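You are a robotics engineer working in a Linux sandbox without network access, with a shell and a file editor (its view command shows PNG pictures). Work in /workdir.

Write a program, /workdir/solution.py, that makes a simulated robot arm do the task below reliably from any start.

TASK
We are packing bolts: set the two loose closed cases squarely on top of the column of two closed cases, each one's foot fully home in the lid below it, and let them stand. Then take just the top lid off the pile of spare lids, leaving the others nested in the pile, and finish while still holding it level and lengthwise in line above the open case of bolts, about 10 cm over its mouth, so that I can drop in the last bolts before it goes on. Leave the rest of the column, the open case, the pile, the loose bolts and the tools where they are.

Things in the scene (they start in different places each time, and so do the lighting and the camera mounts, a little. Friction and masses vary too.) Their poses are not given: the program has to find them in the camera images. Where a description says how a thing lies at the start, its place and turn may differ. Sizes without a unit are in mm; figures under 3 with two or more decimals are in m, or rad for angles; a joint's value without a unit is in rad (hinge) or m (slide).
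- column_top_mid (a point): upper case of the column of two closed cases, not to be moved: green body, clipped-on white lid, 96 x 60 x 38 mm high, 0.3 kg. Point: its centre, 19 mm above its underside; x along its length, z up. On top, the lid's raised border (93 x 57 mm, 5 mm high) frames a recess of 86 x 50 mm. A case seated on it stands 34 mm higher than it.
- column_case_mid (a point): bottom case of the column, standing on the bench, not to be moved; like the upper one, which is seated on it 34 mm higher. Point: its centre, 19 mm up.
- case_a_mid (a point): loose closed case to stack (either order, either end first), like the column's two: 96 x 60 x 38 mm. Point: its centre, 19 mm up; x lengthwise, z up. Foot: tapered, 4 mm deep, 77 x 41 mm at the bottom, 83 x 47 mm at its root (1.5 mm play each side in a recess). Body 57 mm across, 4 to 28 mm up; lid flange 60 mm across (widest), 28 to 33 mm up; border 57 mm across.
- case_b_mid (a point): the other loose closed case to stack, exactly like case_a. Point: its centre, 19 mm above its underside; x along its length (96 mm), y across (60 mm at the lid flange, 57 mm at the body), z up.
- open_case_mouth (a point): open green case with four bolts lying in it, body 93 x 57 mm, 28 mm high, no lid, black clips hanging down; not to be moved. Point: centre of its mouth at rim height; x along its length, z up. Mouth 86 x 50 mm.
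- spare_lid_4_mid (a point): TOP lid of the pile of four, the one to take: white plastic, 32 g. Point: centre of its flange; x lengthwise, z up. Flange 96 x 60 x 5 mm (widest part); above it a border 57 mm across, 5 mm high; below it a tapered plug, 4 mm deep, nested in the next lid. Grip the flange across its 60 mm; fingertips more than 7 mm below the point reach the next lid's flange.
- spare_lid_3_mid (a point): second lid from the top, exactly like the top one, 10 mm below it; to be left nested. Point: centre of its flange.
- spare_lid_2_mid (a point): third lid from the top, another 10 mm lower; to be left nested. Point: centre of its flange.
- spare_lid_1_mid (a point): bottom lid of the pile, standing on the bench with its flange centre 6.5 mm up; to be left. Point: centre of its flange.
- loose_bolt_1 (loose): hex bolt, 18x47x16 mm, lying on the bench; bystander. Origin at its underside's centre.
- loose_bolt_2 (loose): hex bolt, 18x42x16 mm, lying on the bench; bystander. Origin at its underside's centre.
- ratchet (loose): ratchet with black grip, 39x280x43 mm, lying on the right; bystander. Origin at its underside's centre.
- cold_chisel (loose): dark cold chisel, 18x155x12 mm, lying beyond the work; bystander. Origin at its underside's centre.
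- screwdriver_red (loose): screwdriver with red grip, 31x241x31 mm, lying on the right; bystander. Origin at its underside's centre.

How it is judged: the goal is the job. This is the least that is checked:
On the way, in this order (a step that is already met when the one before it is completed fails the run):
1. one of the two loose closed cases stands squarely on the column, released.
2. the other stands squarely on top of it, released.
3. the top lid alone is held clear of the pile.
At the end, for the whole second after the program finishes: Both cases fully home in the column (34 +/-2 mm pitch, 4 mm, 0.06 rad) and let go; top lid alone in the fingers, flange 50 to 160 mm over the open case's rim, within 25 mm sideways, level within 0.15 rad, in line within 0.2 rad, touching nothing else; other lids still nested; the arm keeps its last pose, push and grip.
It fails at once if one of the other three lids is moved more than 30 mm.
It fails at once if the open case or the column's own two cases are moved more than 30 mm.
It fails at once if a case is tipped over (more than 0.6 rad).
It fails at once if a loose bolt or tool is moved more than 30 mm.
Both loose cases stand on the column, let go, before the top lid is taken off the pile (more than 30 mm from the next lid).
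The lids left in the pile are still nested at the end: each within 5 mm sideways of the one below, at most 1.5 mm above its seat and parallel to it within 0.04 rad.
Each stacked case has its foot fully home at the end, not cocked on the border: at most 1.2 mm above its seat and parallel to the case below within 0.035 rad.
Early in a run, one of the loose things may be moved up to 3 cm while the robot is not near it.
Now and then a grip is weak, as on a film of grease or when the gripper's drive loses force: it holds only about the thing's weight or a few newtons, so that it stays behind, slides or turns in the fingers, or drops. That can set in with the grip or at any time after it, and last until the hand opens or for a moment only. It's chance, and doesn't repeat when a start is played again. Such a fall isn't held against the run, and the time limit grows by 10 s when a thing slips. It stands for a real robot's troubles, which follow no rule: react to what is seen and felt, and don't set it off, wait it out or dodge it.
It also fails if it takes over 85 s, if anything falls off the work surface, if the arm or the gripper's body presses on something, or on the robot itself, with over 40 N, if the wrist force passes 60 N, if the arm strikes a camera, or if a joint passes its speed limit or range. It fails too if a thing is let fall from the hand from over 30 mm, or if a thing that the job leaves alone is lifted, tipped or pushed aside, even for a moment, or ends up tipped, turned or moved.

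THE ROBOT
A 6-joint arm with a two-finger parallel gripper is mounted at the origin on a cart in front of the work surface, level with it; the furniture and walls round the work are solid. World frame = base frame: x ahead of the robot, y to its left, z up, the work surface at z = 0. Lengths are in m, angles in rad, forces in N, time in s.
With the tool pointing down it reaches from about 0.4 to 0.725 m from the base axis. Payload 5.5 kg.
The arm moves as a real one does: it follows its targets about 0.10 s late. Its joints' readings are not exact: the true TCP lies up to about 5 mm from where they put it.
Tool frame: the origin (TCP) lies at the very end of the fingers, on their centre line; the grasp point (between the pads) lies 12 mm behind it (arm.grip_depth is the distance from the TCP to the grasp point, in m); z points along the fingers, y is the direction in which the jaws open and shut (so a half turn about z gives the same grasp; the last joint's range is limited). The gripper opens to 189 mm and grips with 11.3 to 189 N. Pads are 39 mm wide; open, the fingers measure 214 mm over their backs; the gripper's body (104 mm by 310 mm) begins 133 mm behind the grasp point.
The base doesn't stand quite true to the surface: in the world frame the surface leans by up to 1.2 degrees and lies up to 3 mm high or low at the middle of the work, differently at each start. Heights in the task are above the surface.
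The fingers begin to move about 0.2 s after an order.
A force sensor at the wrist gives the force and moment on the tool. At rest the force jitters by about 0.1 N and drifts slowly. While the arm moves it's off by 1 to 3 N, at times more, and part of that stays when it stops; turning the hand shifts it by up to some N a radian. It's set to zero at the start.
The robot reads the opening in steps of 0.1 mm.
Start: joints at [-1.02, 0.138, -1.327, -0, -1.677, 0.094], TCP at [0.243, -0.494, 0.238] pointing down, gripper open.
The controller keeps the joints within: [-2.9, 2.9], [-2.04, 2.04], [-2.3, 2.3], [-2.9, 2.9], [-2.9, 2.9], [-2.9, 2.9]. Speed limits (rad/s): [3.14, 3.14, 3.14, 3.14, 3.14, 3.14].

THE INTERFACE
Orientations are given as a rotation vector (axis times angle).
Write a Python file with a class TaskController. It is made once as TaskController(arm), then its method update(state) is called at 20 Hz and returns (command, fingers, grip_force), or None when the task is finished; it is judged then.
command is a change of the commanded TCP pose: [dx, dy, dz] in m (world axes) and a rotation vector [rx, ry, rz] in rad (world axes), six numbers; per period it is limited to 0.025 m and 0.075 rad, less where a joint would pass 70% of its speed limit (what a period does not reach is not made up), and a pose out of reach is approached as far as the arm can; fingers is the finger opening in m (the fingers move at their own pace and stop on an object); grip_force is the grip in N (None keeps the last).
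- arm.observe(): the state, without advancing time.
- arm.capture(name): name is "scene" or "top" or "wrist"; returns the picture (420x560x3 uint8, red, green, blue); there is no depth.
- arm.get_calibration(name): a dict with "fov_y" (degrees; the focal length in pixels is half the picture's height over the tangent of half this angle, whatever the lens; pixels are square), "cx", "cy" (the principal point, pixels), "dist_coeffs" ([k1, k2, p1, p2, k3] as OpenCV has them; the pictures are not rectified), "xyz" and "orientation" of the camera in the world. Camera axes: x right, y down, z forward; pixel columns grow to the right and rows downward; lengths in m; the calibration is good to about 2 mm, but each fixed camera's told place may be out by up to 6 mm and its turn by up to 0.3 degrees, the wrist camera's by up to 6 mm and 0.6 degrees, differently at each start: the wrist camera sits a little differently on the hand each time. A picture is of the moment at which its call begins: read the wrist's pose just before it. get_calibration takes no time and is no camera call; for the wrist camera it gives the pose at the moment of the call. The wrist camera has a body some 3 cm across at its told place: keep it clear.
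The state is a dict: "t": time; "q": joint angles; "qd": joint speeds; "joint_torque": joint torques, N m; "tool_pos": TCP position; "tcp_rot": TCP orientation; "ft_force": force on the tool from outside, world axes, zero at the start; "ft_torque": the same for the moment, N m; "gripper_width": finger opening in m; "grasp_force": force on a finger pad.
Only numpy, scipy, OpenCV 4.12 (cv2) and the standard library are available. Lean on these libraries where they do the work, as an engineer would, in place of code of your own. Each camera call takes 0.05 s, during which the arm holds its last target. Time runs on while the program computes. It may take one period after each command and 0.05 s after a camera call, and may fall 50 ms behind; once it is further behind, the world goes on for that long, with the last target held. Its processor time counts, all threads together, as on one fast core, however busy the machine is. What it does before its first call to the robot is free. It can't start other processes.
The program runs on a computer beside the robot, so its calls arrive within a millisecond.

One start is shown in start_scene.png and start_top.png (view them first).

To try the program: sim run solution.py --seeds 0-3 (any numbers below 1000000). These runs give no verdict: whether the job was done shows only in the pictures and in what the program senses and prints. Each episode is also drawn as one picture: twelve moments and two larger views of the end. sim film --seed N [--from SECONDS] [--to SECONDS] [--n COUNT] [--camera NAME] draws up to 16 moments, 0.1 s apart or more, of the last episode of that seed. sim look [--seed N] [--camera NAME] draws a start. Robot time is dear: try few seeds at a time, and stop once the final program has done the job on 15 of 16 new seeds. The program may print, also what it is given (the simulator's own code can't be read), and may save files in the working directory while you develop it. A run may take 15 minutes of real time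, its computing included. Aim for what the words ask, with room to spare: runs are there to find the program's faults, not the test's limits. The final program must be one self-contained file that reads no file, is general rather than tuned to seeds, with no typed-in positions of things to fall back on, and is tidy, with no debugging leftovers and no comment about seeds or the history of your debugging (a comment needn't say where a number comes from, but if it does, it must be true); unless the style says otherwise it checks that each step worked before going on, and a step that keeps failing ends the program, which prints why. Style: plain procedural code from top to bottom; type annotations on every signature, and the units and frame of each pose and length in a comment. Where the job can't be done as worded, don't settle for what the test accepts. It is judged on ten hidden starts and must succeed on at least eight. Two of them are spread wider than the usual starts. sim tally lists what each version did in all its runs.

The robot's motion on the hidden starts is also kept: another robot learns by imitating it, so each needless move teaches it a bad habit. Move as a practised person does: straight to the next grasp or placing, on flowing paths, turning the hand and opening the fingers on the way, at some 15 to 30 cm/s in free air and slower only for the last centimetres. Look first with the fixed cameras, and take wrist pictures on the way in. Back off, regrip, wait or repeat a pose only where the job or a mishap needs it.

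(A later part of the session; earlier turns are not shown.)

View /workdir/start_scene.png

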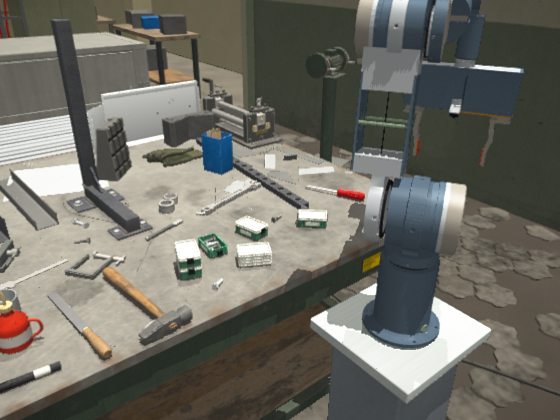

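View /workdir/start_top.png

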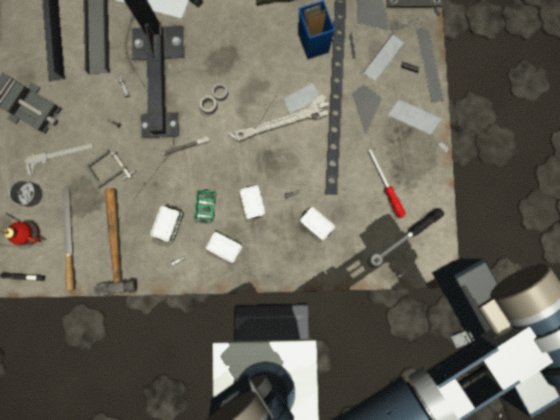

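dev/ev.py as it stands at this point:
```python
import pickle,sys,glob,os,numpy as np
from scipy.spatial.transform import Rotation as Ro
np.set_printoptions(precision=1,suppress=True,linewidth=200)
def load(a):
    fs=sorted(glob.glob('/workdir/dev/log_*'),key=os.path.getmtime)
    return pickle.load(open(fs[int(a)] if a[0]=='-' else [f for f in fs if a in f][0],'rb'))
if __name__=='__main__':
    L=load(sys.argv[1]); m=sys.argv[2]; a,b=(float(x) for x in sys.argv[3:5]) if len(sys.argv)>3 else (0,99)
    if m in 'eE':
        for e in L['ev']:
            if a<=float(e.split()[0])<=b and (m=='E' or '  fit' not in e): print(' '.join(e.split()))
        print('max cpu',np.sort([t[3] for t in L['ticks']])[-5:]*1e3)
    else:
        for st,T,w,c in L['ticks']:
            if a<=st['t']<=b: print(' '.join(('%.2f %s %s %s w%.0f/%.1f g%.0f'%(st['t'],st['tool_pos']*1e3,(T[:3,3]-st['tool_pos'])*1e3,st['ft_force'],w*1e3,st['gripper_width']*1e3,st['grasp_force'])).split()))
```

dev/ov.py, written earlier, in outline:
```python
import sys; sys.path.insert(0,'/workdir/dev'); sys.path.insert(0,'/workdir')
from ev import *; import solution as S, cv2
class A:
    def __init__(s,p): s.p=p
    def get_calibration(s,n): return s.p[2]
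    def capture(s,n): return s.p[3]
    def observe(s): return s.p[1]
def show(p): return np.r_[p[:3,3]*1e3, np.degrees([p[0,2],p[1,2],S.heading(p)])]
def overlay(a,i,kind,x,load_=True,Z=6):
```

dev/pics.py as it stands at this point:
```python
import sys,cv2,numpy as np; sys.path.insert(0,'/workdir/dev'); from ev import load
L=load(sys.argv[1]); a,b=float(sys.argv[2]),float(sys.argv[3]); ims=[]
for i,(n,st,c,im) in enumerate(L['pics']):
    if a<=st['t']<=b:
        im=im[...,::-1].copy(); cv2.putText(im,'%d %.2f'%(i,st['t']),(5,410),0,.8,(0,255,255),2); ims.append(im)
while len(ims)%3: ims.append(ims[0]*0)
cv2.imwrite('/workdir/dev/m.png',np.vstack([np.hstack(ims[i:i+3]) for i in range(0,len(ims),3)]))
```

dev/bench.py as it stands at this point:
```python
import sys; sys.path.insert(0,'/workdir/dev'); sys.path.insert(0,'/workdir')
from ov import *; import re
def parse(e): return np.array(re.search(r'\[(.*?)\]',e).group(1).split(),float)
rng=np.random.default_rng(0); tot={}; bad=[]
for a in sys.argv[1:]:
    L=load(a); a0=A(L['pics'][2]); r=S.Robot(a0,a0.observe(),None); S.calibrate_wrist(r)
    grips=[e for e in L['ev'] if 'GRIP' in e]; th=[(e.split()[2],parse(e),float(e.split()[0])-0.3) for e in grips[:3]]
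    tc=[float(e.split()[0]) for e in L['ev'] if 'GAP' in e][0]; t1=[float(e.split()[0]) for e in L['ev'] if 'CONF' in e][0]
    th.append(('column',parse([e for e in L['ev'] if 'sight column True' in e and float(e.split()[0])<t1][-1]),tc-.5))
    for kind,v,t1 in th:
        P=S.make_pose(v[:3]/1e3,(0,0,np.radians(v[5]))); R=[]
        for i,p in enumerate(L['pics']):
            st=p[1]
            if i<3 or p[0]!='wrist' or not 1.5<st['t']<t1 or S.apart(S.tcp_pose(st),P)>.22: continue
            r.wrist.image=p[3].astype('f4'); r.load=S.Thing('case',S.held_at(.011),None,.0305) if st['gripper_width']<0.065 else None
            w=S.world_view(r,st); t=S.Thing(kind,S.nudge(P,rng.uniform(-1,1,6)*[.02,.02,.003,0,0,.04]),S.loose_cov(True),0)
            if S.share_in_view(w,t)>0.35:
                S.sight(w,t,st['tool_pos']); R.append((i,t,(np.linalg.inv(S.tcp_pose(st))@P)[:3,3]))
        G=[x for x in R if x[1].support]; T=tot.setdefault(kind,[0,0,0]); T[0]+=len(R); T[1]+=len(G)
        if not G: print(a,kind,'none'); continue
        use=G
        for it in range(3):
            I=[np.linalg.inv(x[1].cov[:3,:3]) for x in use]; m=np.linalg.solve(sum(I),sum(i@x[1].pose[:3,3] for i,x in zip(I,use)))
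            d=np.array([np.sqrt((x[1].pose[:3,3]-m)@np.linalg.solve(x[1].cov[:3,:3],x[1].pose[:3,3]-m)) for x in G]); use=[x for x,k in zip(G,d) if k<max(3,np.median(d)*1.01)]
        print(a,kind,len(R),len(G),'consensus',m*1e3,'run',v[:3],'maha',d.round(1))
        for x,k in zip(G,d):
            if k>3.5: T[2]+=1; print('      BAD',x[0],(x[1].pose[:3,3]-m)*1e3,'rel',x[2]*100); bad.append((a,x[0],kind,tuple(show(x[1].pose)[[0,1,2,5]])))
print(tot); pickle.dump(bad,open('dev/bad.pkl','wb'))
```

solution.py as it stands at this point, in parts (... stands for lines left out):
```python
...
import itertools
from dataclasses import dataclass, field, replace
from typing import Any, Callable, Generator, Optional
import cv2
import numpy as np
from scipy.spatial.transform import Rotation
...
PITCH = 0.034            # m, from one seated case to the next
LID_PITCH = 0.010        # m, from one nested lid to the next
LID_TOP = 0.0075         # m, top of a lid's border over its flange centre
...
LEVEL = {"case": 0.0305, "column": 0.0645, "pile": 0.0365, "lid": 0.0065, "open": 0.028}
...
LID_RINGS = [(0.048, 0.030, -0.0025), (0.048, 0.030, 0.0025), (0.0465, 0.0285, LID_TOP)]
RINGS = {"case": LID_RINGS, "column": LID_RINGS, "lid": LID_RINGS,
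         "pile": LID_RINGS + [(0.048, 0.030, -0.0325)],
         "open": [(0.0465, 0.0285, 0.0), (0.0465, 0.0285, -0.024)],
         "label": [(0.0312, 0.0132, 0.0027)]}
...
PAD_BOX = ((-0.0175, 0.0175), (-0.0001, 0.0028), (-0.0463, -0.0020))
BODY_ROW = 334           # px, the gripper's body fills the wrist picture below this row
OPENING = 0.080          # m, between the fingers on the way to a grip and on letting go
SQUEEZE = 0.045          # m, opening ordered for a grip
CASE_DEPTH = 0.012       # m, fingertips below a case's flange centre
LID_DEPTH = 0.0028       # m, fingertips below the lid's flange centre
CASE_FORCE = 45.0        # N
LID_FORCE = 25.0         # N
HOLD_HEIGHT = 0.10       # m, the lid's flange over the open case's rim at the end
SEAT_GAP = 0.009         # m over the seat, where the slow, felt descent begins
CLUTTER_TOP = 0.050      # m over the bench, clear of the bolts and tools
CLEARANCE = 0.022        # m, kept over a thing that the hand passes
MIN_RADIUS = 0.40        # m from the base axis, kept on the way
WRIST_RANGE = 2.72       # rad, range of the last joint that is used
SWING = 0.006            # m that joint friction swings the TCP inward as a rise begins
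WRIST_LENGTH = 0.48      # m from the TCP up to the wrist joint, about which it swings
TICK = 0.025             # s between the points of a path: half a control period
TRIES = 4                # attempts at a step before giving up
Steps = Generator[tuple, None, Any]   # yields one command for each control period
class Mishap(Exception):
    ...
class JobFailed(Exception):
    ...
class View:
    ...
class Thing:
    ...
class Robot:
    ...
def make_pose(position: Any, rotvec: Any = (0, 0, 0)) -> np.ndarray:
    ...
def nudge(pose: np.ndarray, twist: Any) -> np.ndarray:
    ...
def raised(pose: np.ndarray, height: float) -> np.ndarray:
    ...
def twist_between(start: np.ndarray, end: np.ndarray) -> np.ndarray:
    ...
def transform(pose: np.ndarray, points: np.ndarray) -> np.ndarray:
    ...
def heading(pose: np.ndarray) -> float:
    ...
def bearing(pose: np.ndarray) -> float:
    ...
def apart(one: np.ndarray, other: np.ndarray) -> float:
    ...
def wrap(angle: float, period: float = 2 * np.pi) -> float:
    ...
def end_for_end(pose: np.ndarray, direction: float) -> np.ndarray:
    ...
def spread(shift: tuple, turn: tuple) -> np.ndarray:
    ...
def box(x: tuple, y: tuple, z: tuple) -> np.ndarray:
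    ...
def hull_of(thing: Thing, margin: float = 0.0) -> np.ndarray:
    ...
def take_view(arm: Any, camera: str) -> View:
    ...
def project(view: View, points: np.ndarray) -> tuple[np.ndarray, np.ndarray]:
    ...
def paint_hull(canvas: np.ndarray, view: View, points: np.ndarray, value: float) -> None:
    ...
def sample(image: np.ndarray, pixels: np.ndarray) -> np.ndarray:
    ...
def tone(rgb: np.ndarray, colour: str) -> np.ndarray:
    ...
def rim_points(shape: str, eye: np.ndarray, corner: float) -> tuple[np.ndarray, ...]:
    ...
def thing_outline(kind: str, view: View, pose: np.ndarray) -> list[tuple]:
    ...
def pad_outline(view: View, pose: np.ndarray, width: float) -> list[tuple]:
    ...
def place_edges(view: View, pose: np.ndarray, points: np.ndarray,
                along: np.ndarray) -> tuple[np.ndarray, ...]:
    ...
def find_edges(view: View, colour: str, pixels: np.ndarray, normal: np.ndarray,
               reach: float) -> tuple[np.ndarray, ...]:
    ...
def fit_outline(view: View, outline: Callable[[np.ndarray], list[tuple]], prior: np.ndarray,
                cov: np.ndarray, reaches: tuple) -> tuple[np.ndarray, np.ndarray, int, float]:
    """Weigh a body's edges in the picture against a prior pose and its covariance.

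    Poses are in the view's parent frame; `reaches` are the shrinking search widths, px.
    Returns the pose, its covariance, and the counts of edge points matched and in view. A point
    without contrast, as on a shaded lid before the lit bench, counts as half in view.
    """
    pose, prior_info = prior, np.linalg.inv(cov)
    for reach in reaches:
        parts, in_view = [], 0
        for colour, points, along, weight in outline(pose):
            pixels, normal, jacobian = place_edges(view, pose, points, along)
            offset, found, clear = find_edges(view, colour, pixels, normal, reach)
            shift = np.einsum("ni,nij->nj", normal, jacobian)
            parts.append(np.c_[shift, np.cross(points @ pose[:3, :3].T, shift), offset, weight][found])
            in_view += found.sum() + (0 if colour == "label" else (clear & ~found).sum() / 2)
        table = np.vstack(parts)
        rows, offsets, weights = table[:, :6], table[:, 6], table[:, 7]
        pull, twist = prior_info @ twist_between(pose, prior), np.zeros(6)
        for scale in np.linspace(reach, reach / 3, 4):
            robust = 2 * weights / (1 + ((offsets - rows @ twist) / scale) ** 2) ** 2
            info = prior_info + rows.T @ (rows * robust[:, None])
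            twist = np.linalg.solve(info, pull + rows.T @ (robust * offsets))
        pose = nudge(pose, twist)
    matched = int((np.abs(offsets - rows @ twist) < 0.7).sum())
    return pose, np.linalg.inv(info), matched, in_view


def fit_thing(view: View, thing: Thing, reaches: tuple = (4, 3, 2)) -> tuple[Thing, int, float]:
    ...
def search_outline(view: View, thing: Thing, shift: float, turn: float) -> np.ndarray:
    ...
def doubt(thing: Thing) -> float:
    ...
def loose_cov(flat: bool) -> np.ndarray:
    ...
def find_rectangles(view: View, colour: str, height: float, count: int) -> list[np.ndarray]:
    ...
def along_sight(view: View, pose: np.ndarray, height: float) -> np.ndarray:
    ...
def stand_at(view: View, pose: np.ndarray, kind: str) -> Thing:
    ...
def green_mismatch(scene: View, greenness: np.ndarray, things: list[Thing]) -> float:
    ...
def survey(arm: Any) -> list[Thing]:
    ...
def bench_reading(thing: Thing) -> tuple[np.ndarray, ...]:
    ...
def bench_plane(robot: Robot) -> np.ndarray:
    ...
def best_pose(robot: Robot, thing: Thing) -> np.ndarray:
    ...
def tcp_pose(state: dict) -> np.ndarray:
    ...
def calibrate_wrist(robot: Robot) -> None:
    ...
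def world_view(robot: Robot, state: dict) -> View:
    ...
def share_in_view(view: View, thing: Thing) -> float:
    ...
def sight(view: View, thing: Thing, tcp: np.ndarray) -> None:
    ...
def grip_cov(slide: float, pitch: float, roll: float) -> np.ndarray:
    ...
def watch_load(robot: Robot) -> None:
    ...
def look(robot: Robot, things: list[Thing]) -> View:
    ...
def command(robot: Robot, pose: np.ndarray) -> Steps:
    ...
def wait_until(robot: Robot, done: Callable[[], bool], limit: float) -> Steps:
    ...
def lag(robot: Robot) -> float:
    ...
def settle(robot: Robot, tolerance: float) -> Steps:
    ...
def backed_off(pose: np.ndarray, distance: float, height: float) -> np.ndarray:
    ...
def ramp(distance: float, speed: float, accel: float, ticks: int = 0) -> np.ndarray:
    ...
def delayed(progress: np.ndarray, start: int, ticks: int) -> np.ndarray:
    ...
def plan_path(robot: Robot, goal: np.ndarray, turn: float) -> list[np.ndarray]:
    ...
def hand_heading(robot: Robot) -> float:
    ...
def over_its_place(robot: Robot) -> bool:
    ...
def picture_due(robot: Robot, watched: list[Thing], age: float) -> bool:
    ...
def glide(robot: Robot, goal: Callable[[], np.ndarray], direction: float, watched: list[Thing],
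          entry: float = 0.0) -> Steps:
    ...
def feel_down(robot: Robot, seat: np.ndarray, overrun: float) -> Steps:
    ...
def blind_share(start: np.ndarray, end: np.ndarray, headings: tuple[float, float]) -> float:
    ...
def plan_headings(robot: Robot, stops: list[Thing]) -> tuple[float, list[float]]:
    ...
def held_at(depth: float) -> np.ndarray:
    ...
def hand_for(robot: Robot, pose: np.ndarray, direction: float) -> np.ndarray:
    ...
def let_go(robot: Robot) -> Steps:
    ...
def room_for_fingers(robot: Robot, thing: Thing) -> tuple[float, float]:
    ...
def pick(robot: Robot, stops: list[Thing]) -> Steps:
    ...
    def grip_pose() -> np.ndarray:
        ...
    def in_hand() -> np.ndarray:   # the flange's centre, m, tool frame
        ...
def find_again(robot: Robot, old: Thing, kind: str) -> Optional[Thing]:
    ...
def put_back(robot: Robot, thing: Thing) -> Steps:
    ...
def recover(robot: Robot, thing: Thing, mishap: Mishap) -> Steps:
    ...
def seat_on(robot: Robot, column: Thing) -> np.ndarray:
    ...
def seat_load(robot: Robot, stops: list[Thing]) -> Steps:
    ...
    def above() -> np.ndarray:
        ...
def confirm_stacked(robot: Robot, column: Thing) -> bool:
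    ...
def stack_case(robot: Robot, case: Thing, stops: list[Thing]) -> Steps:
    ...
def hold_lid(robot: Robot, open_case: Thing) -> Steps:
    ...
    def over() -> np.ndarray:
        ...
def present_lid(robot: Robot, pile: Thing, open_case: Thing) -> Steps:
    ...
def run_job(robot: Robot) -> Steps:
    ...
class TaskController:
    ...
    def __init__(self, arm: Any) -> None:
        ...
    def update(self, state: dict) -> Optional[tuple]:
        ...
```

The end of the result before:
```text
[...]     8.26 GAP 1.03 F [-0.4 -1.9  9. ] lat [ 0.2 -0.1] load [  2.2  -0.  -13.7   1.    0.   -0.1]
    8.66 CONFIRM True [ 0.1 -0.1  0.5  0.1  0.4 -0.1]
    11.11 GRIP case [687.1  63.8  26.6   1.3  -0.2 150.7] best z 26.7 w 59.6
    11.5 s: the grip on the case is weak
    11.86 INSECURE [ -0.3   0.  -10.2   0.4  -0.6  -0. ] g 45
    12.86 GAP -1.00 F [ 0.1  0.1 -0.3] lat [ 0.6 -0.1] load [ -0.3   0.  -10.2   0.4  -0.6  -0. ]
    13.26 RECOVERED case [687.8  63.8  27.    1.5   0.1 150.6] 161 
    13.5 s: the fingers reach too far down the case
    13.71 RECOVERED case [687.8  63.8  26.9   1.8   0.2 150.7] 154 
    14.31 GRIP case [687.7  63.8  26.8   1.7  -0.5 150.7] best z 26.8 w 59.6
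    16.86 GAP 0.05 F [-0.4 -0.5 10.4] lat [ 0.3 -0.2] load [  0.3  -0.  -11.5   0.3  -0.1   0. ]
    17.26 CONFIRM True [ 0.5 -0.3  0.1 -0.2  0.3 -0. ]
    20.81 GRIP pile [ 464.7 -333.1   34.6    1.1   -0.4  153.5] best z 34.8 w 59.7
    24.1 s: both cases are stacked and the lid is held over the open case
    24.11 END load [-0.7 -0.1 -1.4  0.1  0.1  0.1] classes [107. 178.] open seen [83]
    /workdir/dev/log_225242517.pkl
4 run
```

```bash
cd /workdir; sed -i '/takes out the tint of the light/d' solution.py; python3 dev/ev.py 225249653 E 2.8 7.5 | grep -v "fit case"; python3 dev/ev.py 225242517 E 0 7 | grep -v "fit case";  python3 dev/ev.py 225249653 E 15 18.6; cat > dev/bias.py <<'E'
import sys; sys.path.insert(0,'/workdir/dev'); sys.path.insert(0,'/workdir')
from ov import *; import re
np.set_printoptions(precision=2)
def parse(e): return np.array(re.search(r'\[(.*?)\]',e).group(1).split(),float)
names=['flange lit','flange shade','border lit','border shade','border clip','ng low','ng high','label side','label end']; nb=len(names)
HB=np.eye(nb)/1.0; GB=np.zeros(nb); cnt=np.zeros(nb)
for a in sys.argv[1:]:
    L=load(a); a0=A(L['pics'][2]); r=S.Robot(a0,a0.observe(),None); S.calibrate_wrist(r)
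    th=[(e.split()[2],parse(e),float(e.split()[0])-0.3) for e in L['ev'] if 'GRIP case' in e][:2]
    tc=[float(e.split()[0]) for e in L['ev'] if 'GAP' in e][0]; t1=[float(e.split()[0]) for e in L['ev'] if 'CONF' in e][0]
    th.append(('column',parse([e for e in L['ev'] if 'sight column True' in e and float(e.split()[0])<t1][-1]),tc-.5))
    for kind,v,t1 in th:
        P=S.make_pose(v[:3]/1e3,(0,0,np.radians(v[5]))); H=np.zeros((6+nb,)*2); G=np.zeros(6+nb); H[:6,:6]=np.linalg.inv(S.loose_cov(True))
        for i,p in enumerate(L['pics']):
            st=p[1]; d=np.linalg.norm(st['tool_pos']-P[:3,3])
            if i<3 or p[0]!='wrist' or not max(1.5,t1-3.5)<st['t']<t1 or d>.22: continue
            r.wrist.image=p[3].astype('f4'); r.load=S.Thing('case',S.held_at(.011),None,.0305) if st['gripper_width']<0.065 else None
            w=S.world_view(r,st); t=S.Thing(kind,P,S.loose_cov(True),0)
            if S.share_in_view(w,t)<.5: continue
            f,m,sh=S.fit_thing(w,t)
            if sh<.75 or m<60 or S.apart(f.pose,P)>.003: continue
            tw=S.twist_between(P,f.pose); R=[];O=[]
            eye=S.transform(np.linalg.inv(f.pose),w.pose[:3,3])
            for col,pt,al,wt in S.thing_outline(kind,w,f.pose):
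                px,n,J=S.place_edges(w,f.pose,pt,al); o,fo,c=S.find_edges(w,col,px,n,2); sft=np.einsum('ni,nij->nj',n,J); rows=np.c_[sft,np.cross(pt@f.pose[:3,:3].T,sft)]
                lit=S.sample(w.image,(px-2*n)[None])[0][:,1]>205; out=np.cross(al,[0,0,1]); fac=((eye-pt)*out).sum(1)/eye[2]
                if col=='white': k=np.where(pt[:,2]>.005,np.where((np.abs(pt[:,1])<.012),4,np.where(lit,2,3)),np.where(lit,0,1))
                elif col=='not green': k=np.where(fac<.3,5,6)
                else: k=np.where(np.abs(al[:,0])>0,7,8)
                ok=fo&(np.abs(o)<1.0); R.append(np.c_[rows,np.eye(nb)[k],rows[:,:3]][ok]); O.append((o+rows@tw)[ok]); cnt+=np.eye(nb)[k][ok].sum(0)
            R=np.vstack(R)/.6;O=np.concatenate(O)/.6; h=R.T@R; g=R.T@O; h[-3:,-3:]+=np.eye(3)/(1e-4+.003*d)**2
            K=h[:-3,-3:]@np.linalg.inv(h[-3:,-3:]); H+=h[:-3,:-3]-K@h[-3:,:-3]; G+=g[:-3]-K@g[-3:]
        K=H[6:,:6]@np.linalg.inv(H[:6,:6]); HB+=H[6:,6:]-K@H[:6,6:]; GB+=G[6:]-K@G[:6]
b=np.linalg.solve(HB,GB)
for n,x,s,c in zip(names,b,np.sqrt(np.diag(np.linalg.inv(HB))),cnt): print('%-14s %.2f +- %.2f px  n=%d'%(n,x,s,c))
E
python3 dev/bias.py 224060728 224320351 224302874 224292839 224874280 224928501 225249653 225239861 225233186 225242517; python3 dev/pics.py 225249653 16.6 18.5
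```

View /workdir/dev/m.png

```text
2.80 GRIP case [ 523. -336.6 22.9 -0.5 -0.3 144.9] best z 22.9 w 59.6
4.45 fit column (4, 3, 2, 2) 17 1.00 [680.5 170. 61.4 -0.4 -0.3 -4.4]
4.45 pic 9 sight column False [683.3 168.3 61.8 -0.4 -0.4 -3.2] doubt 10.00 best [683.3 168.3 61.8 -0.4 -0.4 -3.2] rel [-258. -19. 304.]
4.70 fit column (4, 3, 2, 2) 66 0.97 [680.4 169.3 61.4 -0.2 -0.3 -4.3]
4.70 pic 10 sight column True [680.3 169.4 61.2 -0.3 -0.4 -4.4] doubt 1.59 best [680.3 169.4 61.3 -0.4 -0.4 -4.4] rel [-187. -20. 303.]
4.95 fit column (4, 3, 2) 17 0.47 [681.9 165.5 61.8 -0.3 -0.4 0.4]
4.95 fit column (4, 3, 2, 2) 17 0.48 [683.1 153. 76.3 -0.4 -0.7 -0.9]
4.95 pic 11 sight column False [680.3 169.4 61.2 -0.3 -0.4 -4.4] doubt 1.59 best [680.3 169.4 61.3 -0.4 -0.4 -4.4] rel [-118. -9. 306.]
5.20 fit column (4, 3, 2) 21 1.00 [680.2 168.7 61.2 -0.3 -0.4 -4.5]
5.20 fit column (4, 3, 2, 2) 20 1.00 [678.4 168.7 61.3 -0.3 -0.4 -4.5]
5.20 pic 12 sight column False [680.3 169.4 61.2 -0.3 -0.4 -4.4] doubt 1.59 best [680.3 169.4 61.3 -0.4 -0.4 -4.4] rel [-53. 5. 308.]
6.15 fit column (4, 3, 2) 14 1.00 [680.2 168.3 62. -0.3 -0.4 -4.8]
6.15 fit column (4, 3, 2, 2) 16 1.00 [682.3 168. 62. -0.3 -0.4 -4.6]
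6.15 pic 13 sight column False [680.3 169.4 61.2 -0.3 -0.4 -4.4] doubt 1.59 best [680.3 169.4 61.3 -0.4 -0.4 -4.4] rel [-21. -5. 305.]
6.40 fit column (4, 3, 2) 74 0.89 [680.8 168. 61. 0.1 -0.2 -4.8]
6.40 fit column (4, 3, 2, 2) 74 0.89 [680.8 168. 61. 0.1 -0.2 -4.8]
6.40 pic 14 sight column True [680.6 168.3 61.3 -0.5 -0.2 -4.6] doubt 0.61 best [680.6 168.3 61.2 -0.4 -0.3 -4.6] rel [-20. -58. 294.]
6.80 fit column (4, 3, 2) 100 0.92 [680.8 168. 60.3 -0.4 -0.1 -4.9]
6.80 fit column (4, 3, 2, 2) 99 0.91 [680.8 168. 60.3 -0.4 -0.1 -4.9]
6.80 pic 15 sight column True [680.7 168.2 60.8 -0.6 -0.3 -4.8] doubt 0.48 best [680.7 168.2 60.9 -0.5 -0.3 -4.7] rel [-20. -84. 286.]
7.05 fit column (4, 3, 2) 89 0.88 [681.1 167.9 60.8 0.6 -0.5 -4.4]
7.05 fit column (4, 3, 2, 2) 89 0.88 [681.1 167.9 60.8 0.6 -0.5 -4.4]
7.05 pic 16 sight column True [680.8 168.1 60.9 -0.4 -0.3 -4.7] doubt 0.40 best [680.8 168.1 60.9 -0.4 -0.3 -4.7] rel [-20. -69. 288.]
7.30 fit column (4, 3, 2) 28 0.90 [680.3 168.1 62.8 -0.4 -0.3 -4.7]
7.30 fit column (4, 3, 2, 2) 27 0.90 [680.2 168.1 62.9 -0.3 -0.3 -4.7]
7.30 pic 17 sight column False [680.8 168.1 60.9 -0.4 -0.3 -4.7] doubt 0.40 best [680.8 168.1 60.9 -0.4 -0.3 -4.7] rel [-21. -18. 299.]
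max cpu [ 87.9 113.6 293.3 327.6 590.6]
0.00 fit lid (4, 3, 2, 2) 87 0.73 [ 318.3 -622.5 47.7 -0. -0. 115.2]
0.00 fit lid (4, 3, 2, 2) 124 1.00 [533.1 223.8 49.6 0. 0. 159.8]
0.00 fit lid (4, 3, 2, 2) 118 0.95 [689. 64.8 43.3 0. 0. 151.1]
0.00 fit lid (4, 3, 2, 2) 121 0.98 [502.7 -64.1 45.5 0. -0. 143.8]
0.00 fit lid (4, 3, 2, 2) 124 1.00 [ 470.7 -334.4 48.4 -0. -0. 154.2]
0.00 fit lid (4, 3, 2, 2) 48 0.53 [ 422.1 -571.7 49.8 -0. -0. -1.2]
0.00 fit lid (4, 3, 2, 2) 50 0.56 [335.3 643.9 51.2 -0. 0. 86.2]
0.00 fit lid (4, 3, 2, 2) 57 0.64 [334.2 516.3 49.8 -0. 0. 88.7]
0.00 fit lid (4, 3, 2, 2) 42 0.51 [ 567.8 -571.2 50.1 -0. 0. -0.2]
0.00 fit open (2, 2) 92 1.00 [660.8 236. 30.3 0.5 -0.2 69.9]
1.66 pic 3 sight case True [499.3 -62.3 30.2 0.7 0. 143.6] doubt 1.94 best [499.2 -62.3 30.3 0.5 0. 143.5] rel [-236. 43. 375.]
2.01 pic 4 sight case True [499.3 -62.7 29.8 0.8 0. 143.6] doubt 1.11 best [499.3 -62.7 29.8 0.6 0. 143.6] rel [-141. 23. 334.]
2.36 pic 5 sight case True [499. -63.1 29.6 0.9 -0. 143.7] doubt 0.49 best [499. -63.1 29.7 0.7 -0. 143.7] rel [-53. 16. 296.]
3.01 pic 6 sight case True [499.1 -63.6 30. 1.1 -0.1 143.9] doubt 0.26 best [499.1 -63.6 30. 0.9 -0.1 143.8] rel [-19. 31. 243.]
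3.46 GRIP case [499.1 -63.6 30. 1.1 -0.1 143.9] best z 30.0 w 59.6
4.36 fit column (4, 3, 2, 2) 45 0.89 [530.3 219.2 63.1 1.1 -0.1 159.9]
4.36 pic 8 sight column True [530.4 219.3 63. 0.8 -0. 159.7] doubt 2.16 best [530.4 219. 63.5 0.9 -0. 159.7] rel [-204. 93. 325.]
4.61 fit column (4, 3, 2) 72 0.85 [530.1 218.7 62.6 1.2 -0. 159.7]
4.61 fit column (4, 3, 2, 2) 71 0.84 [530.1 218.7 62.6 1.2 -0. 159.7]
4.61 pic 9 sight column True [530.3 218.9 62.7 0.9 -0. 159.6] doubt 1.27 best [530.3 218.7 63.2 0.9 0. 159.6] rel [-145. 54. 316.]
5.91 fit column (4, 3, 2) 18 0.82 [529.6 217.3 62.2 0.9 0. 160.1]
5.91 fit column (4, 3, 2, 2) 18 0.82 [529.6 217.3 62.3 0.9 0. 160.2]
5.91 pic 11 sight column False [530.3 218.9 62.7 0.9 -0. 159.6] doubt 1.27 best [530.3 218.7 63.2 0.9 0. 159.6] rel [-18. -4. 303.]
6.16 fit column (4, 3, 2) 77 0.97 [531. 216.7 63.6 1.3 -0.2 159.8]
6.16 fit column (4, 3, 2, 2) 77 0.97 [531. 216.7 63.6 1.3 -0.2 159.8]
6.16 pic 12 sight column True [530.7 217.3 63.9 1.1 0.2 159.8] doubt 0.56 best [530.7 217.3 63.7 0.9 0.1 159.8] rel [-18. -56. 291.]
6.56 fit column (4, 3, 2) 100 1.00 [531.3 216.7 62.6 1. 0.1 159.5]
6.56 fit column (4, 3, 2, 2) 100 1.00 [531.3 216.7 62.6 1. 0.1 159.5]
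6.56 pic 13 sight column True [530.9 217.2 63.4 1. 0.2 159.6] doubt 0.45 best [530.9 217.2 63.4 0.9 0.1 159.6] rel [-19. -83. 283.]
6.81 fit column (4, 3, 2) 90 1.00 [531. 216.7 63. 1.2 -0.4 159.7]
6.81 fit column (4, 3, 2, 2) 90 1.00 [531. 216.7 63. 1.2 -0.4 159.7]
6.81 pic 14 sight column True [530.9 217.1 63.4 1. 0.2 159.6] doubt 0.38 best [530.9 217.1 63.3 0.9 0.1 159.6] rel [-20. -70. 282.]
max cpu [ 75.6  75.7  79.1  88.  290.1]
15.60 fit pile (4, 3, 2, 2) 30 0.91 [547.9 32.6 31.6 -0.7 -0.3 71. ]
15.60 pic 29 sight pile False [554.3 41.2 31.6 -0.7 -0.3 71.7] doubt 10.00 best [554.3 41.2 31.5 -0.7 -0.3 71.7] rel [ 42. 124. 416.]
15.60 fit open (4, 3, 2) 80 0.87 [700.5 -12. 19.8 -2.5 1.6 52. ]
15.60 fit open (4, 3, 2, 2) 80 0.87 [700.5 -12. 19.8 -2.5 1.6 51.9]
15.60 pic 29 sight open True [700.8 -11.4 21.3 -1.4 0.5 51.9] doubt 0.97 best [700.9 -11.2 23.5 -1. -0.1 51.9] rel [140. 3. 397.]
15.95 fit pile (4, 3, 2, 2) 82 0.83 [551.2 42.1 31.3 -0.6 -0.2 71. ]
15.95 pic 30 sight pile True [551.2 42. 31.3 -0.7 -0.3 71. ] doubt 2.76 best [551.3 42.1 31.4 -0.7 -0.3 70.9] rel [-15. 85. 408.]
15.95 fit open (4, 3, 2) 74 0.80 [703.2 -17.7 4.2 -2.9 1.7 51.7]
15.95 fit open (4, 3, 2, 2) 74 0.84 [704.1 -18.5 0.8 -2. 0.5 51.7]
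15.95 pic 30 sight open True [700.8 -11.4 21.2 -1.4 0.5 51.9] doubt 0.83 best [700.7 -11. 23.5 -1. -0.1 51.9] rel [120. 1. 398.]
16.30 fit pile (4, 3, 2) 111 0.89 [551.3 41.4 29.7 -0.7 -0.3 71.1]
16.30 fit pile (4, 3, 2, 2) 110 0.88 [551.2 41.4 29.6 -0.7 -0.3 71.1]
16.30 pic 31 sight pile True [551.5 41.9 31.1 -0.7 -0.3 71. ] doubt 1.77 best [551.7 42. 31.4 -0.7 -0.3 71. ] rel [-31. 33. 378.]
16.30 fit open (4, 3, 2) 92 1.00 [701.1 -11.1 23.2 -0.4 0.9 51.2]
16.30 fit open (4, 3, 2, 2) 91 0.99 [701.2 -11.1 23. -0.4 0.8 51.2]
16.30 pic 31 sight open True [700.8 -11.3 21.8 -1.4 0.5 51.8] doubt 0.70 best [700.8 -11.1 23.4 -1. -0.1 51.8] rel [124. -2. 380.]
16.65 fit pile (4, 3, 2) 70 0.58 [553.8 44.1 35.5 -0.5 0.4 71. ]
16.65 fit pile (4, 3, 2, 2) 69 0.56 [554. 44.4 36.3 -0.5 0.4 71. ]
16.65 pic 32 sight pile False [551.5 41.9 31.1 -0.7 -0.3 71. ] doubt 1.77 best [551.7 42. 31.4 -0.7 -0.3 71. ] rel [-25. 20. 307.]
16.65 fit open (4, 3, 2) 92 1.00 [702.1 -10.8 23.3 -0.8 0.4 51.4]
16.65 fit open (4, 3, 2, 2) 92 1.00 [702.1 -10.8 23.3 -0.8 0.4 51.4]
16.65 pic 32 sight open True [701.1 -11.1 22.4 -1.4 0.5 51.7] doubt 0.58 best [701.1 -11. 23.4 -1. -0. 51.8] rel [134. 18. 317.]
17.10 fit pile (4, 3, 2) 68 0.62 [553.5 43.6 33.4 -0.3 0.8 71.2]
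17.10 fit pile (4, 3, 2, 2) 68 0.62 [553.3 43.4 33. -0.3 0.7 71.1]
17.10 pic 33 sight pile False [551.5 41.9 31.1 -0.7 -0.3 71. ] doubt 1.77 best [551.7 42. 31.4 -0.7 -0.3 71. ] rel [-22. 29. 256.]
17.55 GRIP pile [551.5 41.9 31.1 -0.7 -0.3 71. ] best z 31.4 w 59.7
17.65 fit lid (2, 2) 62 0.60 [-0. -0.1 -1.7 -0. -0. 0. ]
17.65 fit lid (10, 6, 3, 2, 2) 66 0.58 [ 4.8 0.4 -7.5 5.3 -3.2 0.2]
17.65 fit lid (10, 6, 3, 2, 2) 67 0.59 [ 4.3 0.4 -5. 5.6 3.2 0. ]
17.65 fit lid (10, 6, 3, 2, 2) 91 0.79 [ 4.5 0. -0.9 -3.9 2.5 0.6]
17.65 INSECURE [ 4.5 0. -0.9 -3.9 2.5 0.6] g 25
17.65 fit open (4, 3, 2) 87 1.00 [702.9 -10.9 23.1 0.1 -0.1 51.4]
17.65 fit open (4, 3, 2, 2) 87 1.00 [702.9 -10.9 23.1 0.1 -0.1 51.4]
17.65 pic 34 sight open True [701.6 -11.1 22.3 -1.1 0.5 51.7] doubt 0.50 best [701.5 -11. 23.3 -0.9 -0. 51.7] rel [138. 27. 265.]
18.05 fit lid (2, 2) 77 0.71 [ 5.9 -0.1 -0.9 -2.1 3.2 0.5]
18.05 fit lid (10, 6, 3, 2, 2) 84 0.78 [ 5.9 -0.2 -0.7 0.3 1.7 0.3]
18.05 INSECURE [ 5.9 -0.1 -0.9 -2.1 3.2 0.5] g 25
18.50 fit pile (8, 5, 3, 2, 2) 75 0.67 [552. 42.2 34.1 -0.3 -2.1 70.4]
18.50 fit lid (8, 5, 3, 2, 2) 42 0.47 [666.4 70.3 -8.4 2.2 -1.1 160.7]
18.50 fit lid (8, 5, 3, 2, 2) 80 0.72 [553.5 46.3 36.2 6.8 3.4 70.4]
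18.50 fit lid (8, 5, 3, 2, 2) 30 0.35 [447. 134.8 2.2 -2.1 3.1 9.5]
18.50 fit lid (8, 5, 3, 2, 2) 41 0.80 [762.4 -48.1 8.5 -3.8 3.7 51. ]
18.50 fit lid (8, 5, 3, 2, 2) 11 0.15 [656.5 90.4 35.2 0.5 -1. 108.5]
18.50 fit lid (8, 5, 3, 2, 2) 29 0.35 [454.6 135.3 20.4 -5.5 3.7 9.5]
18.50 fit lid (8, 5, 3, 2, 2) 89 0.79 [553.8 46.2 36.3 11. -2.1 70.5]
18.50 RECOVERED lid [553.8 46.2 36.3 11. -2.1 70.5] 89
max cpu [ 87.9 113.6 293.3 327.6 590.6]
flange lit     -0.20 +- 0.03 px  n=2619
flange shade   -0.05 +- 0.03 px  n=2626
border lit     -0.15 +- 0.06 px  n=458
border shade   -0.25 +- 0.06 px  n=300
border clip    -0.18 +- 0.06 px  n=555
ng low         0.25 +- 0.06 px  n=297
ng high        0.25 +- 0.11 px  n=57
label side     0.06 +- 0.02 px  n=1400
label end      -0.09 +- 0.04 px  n=452
```

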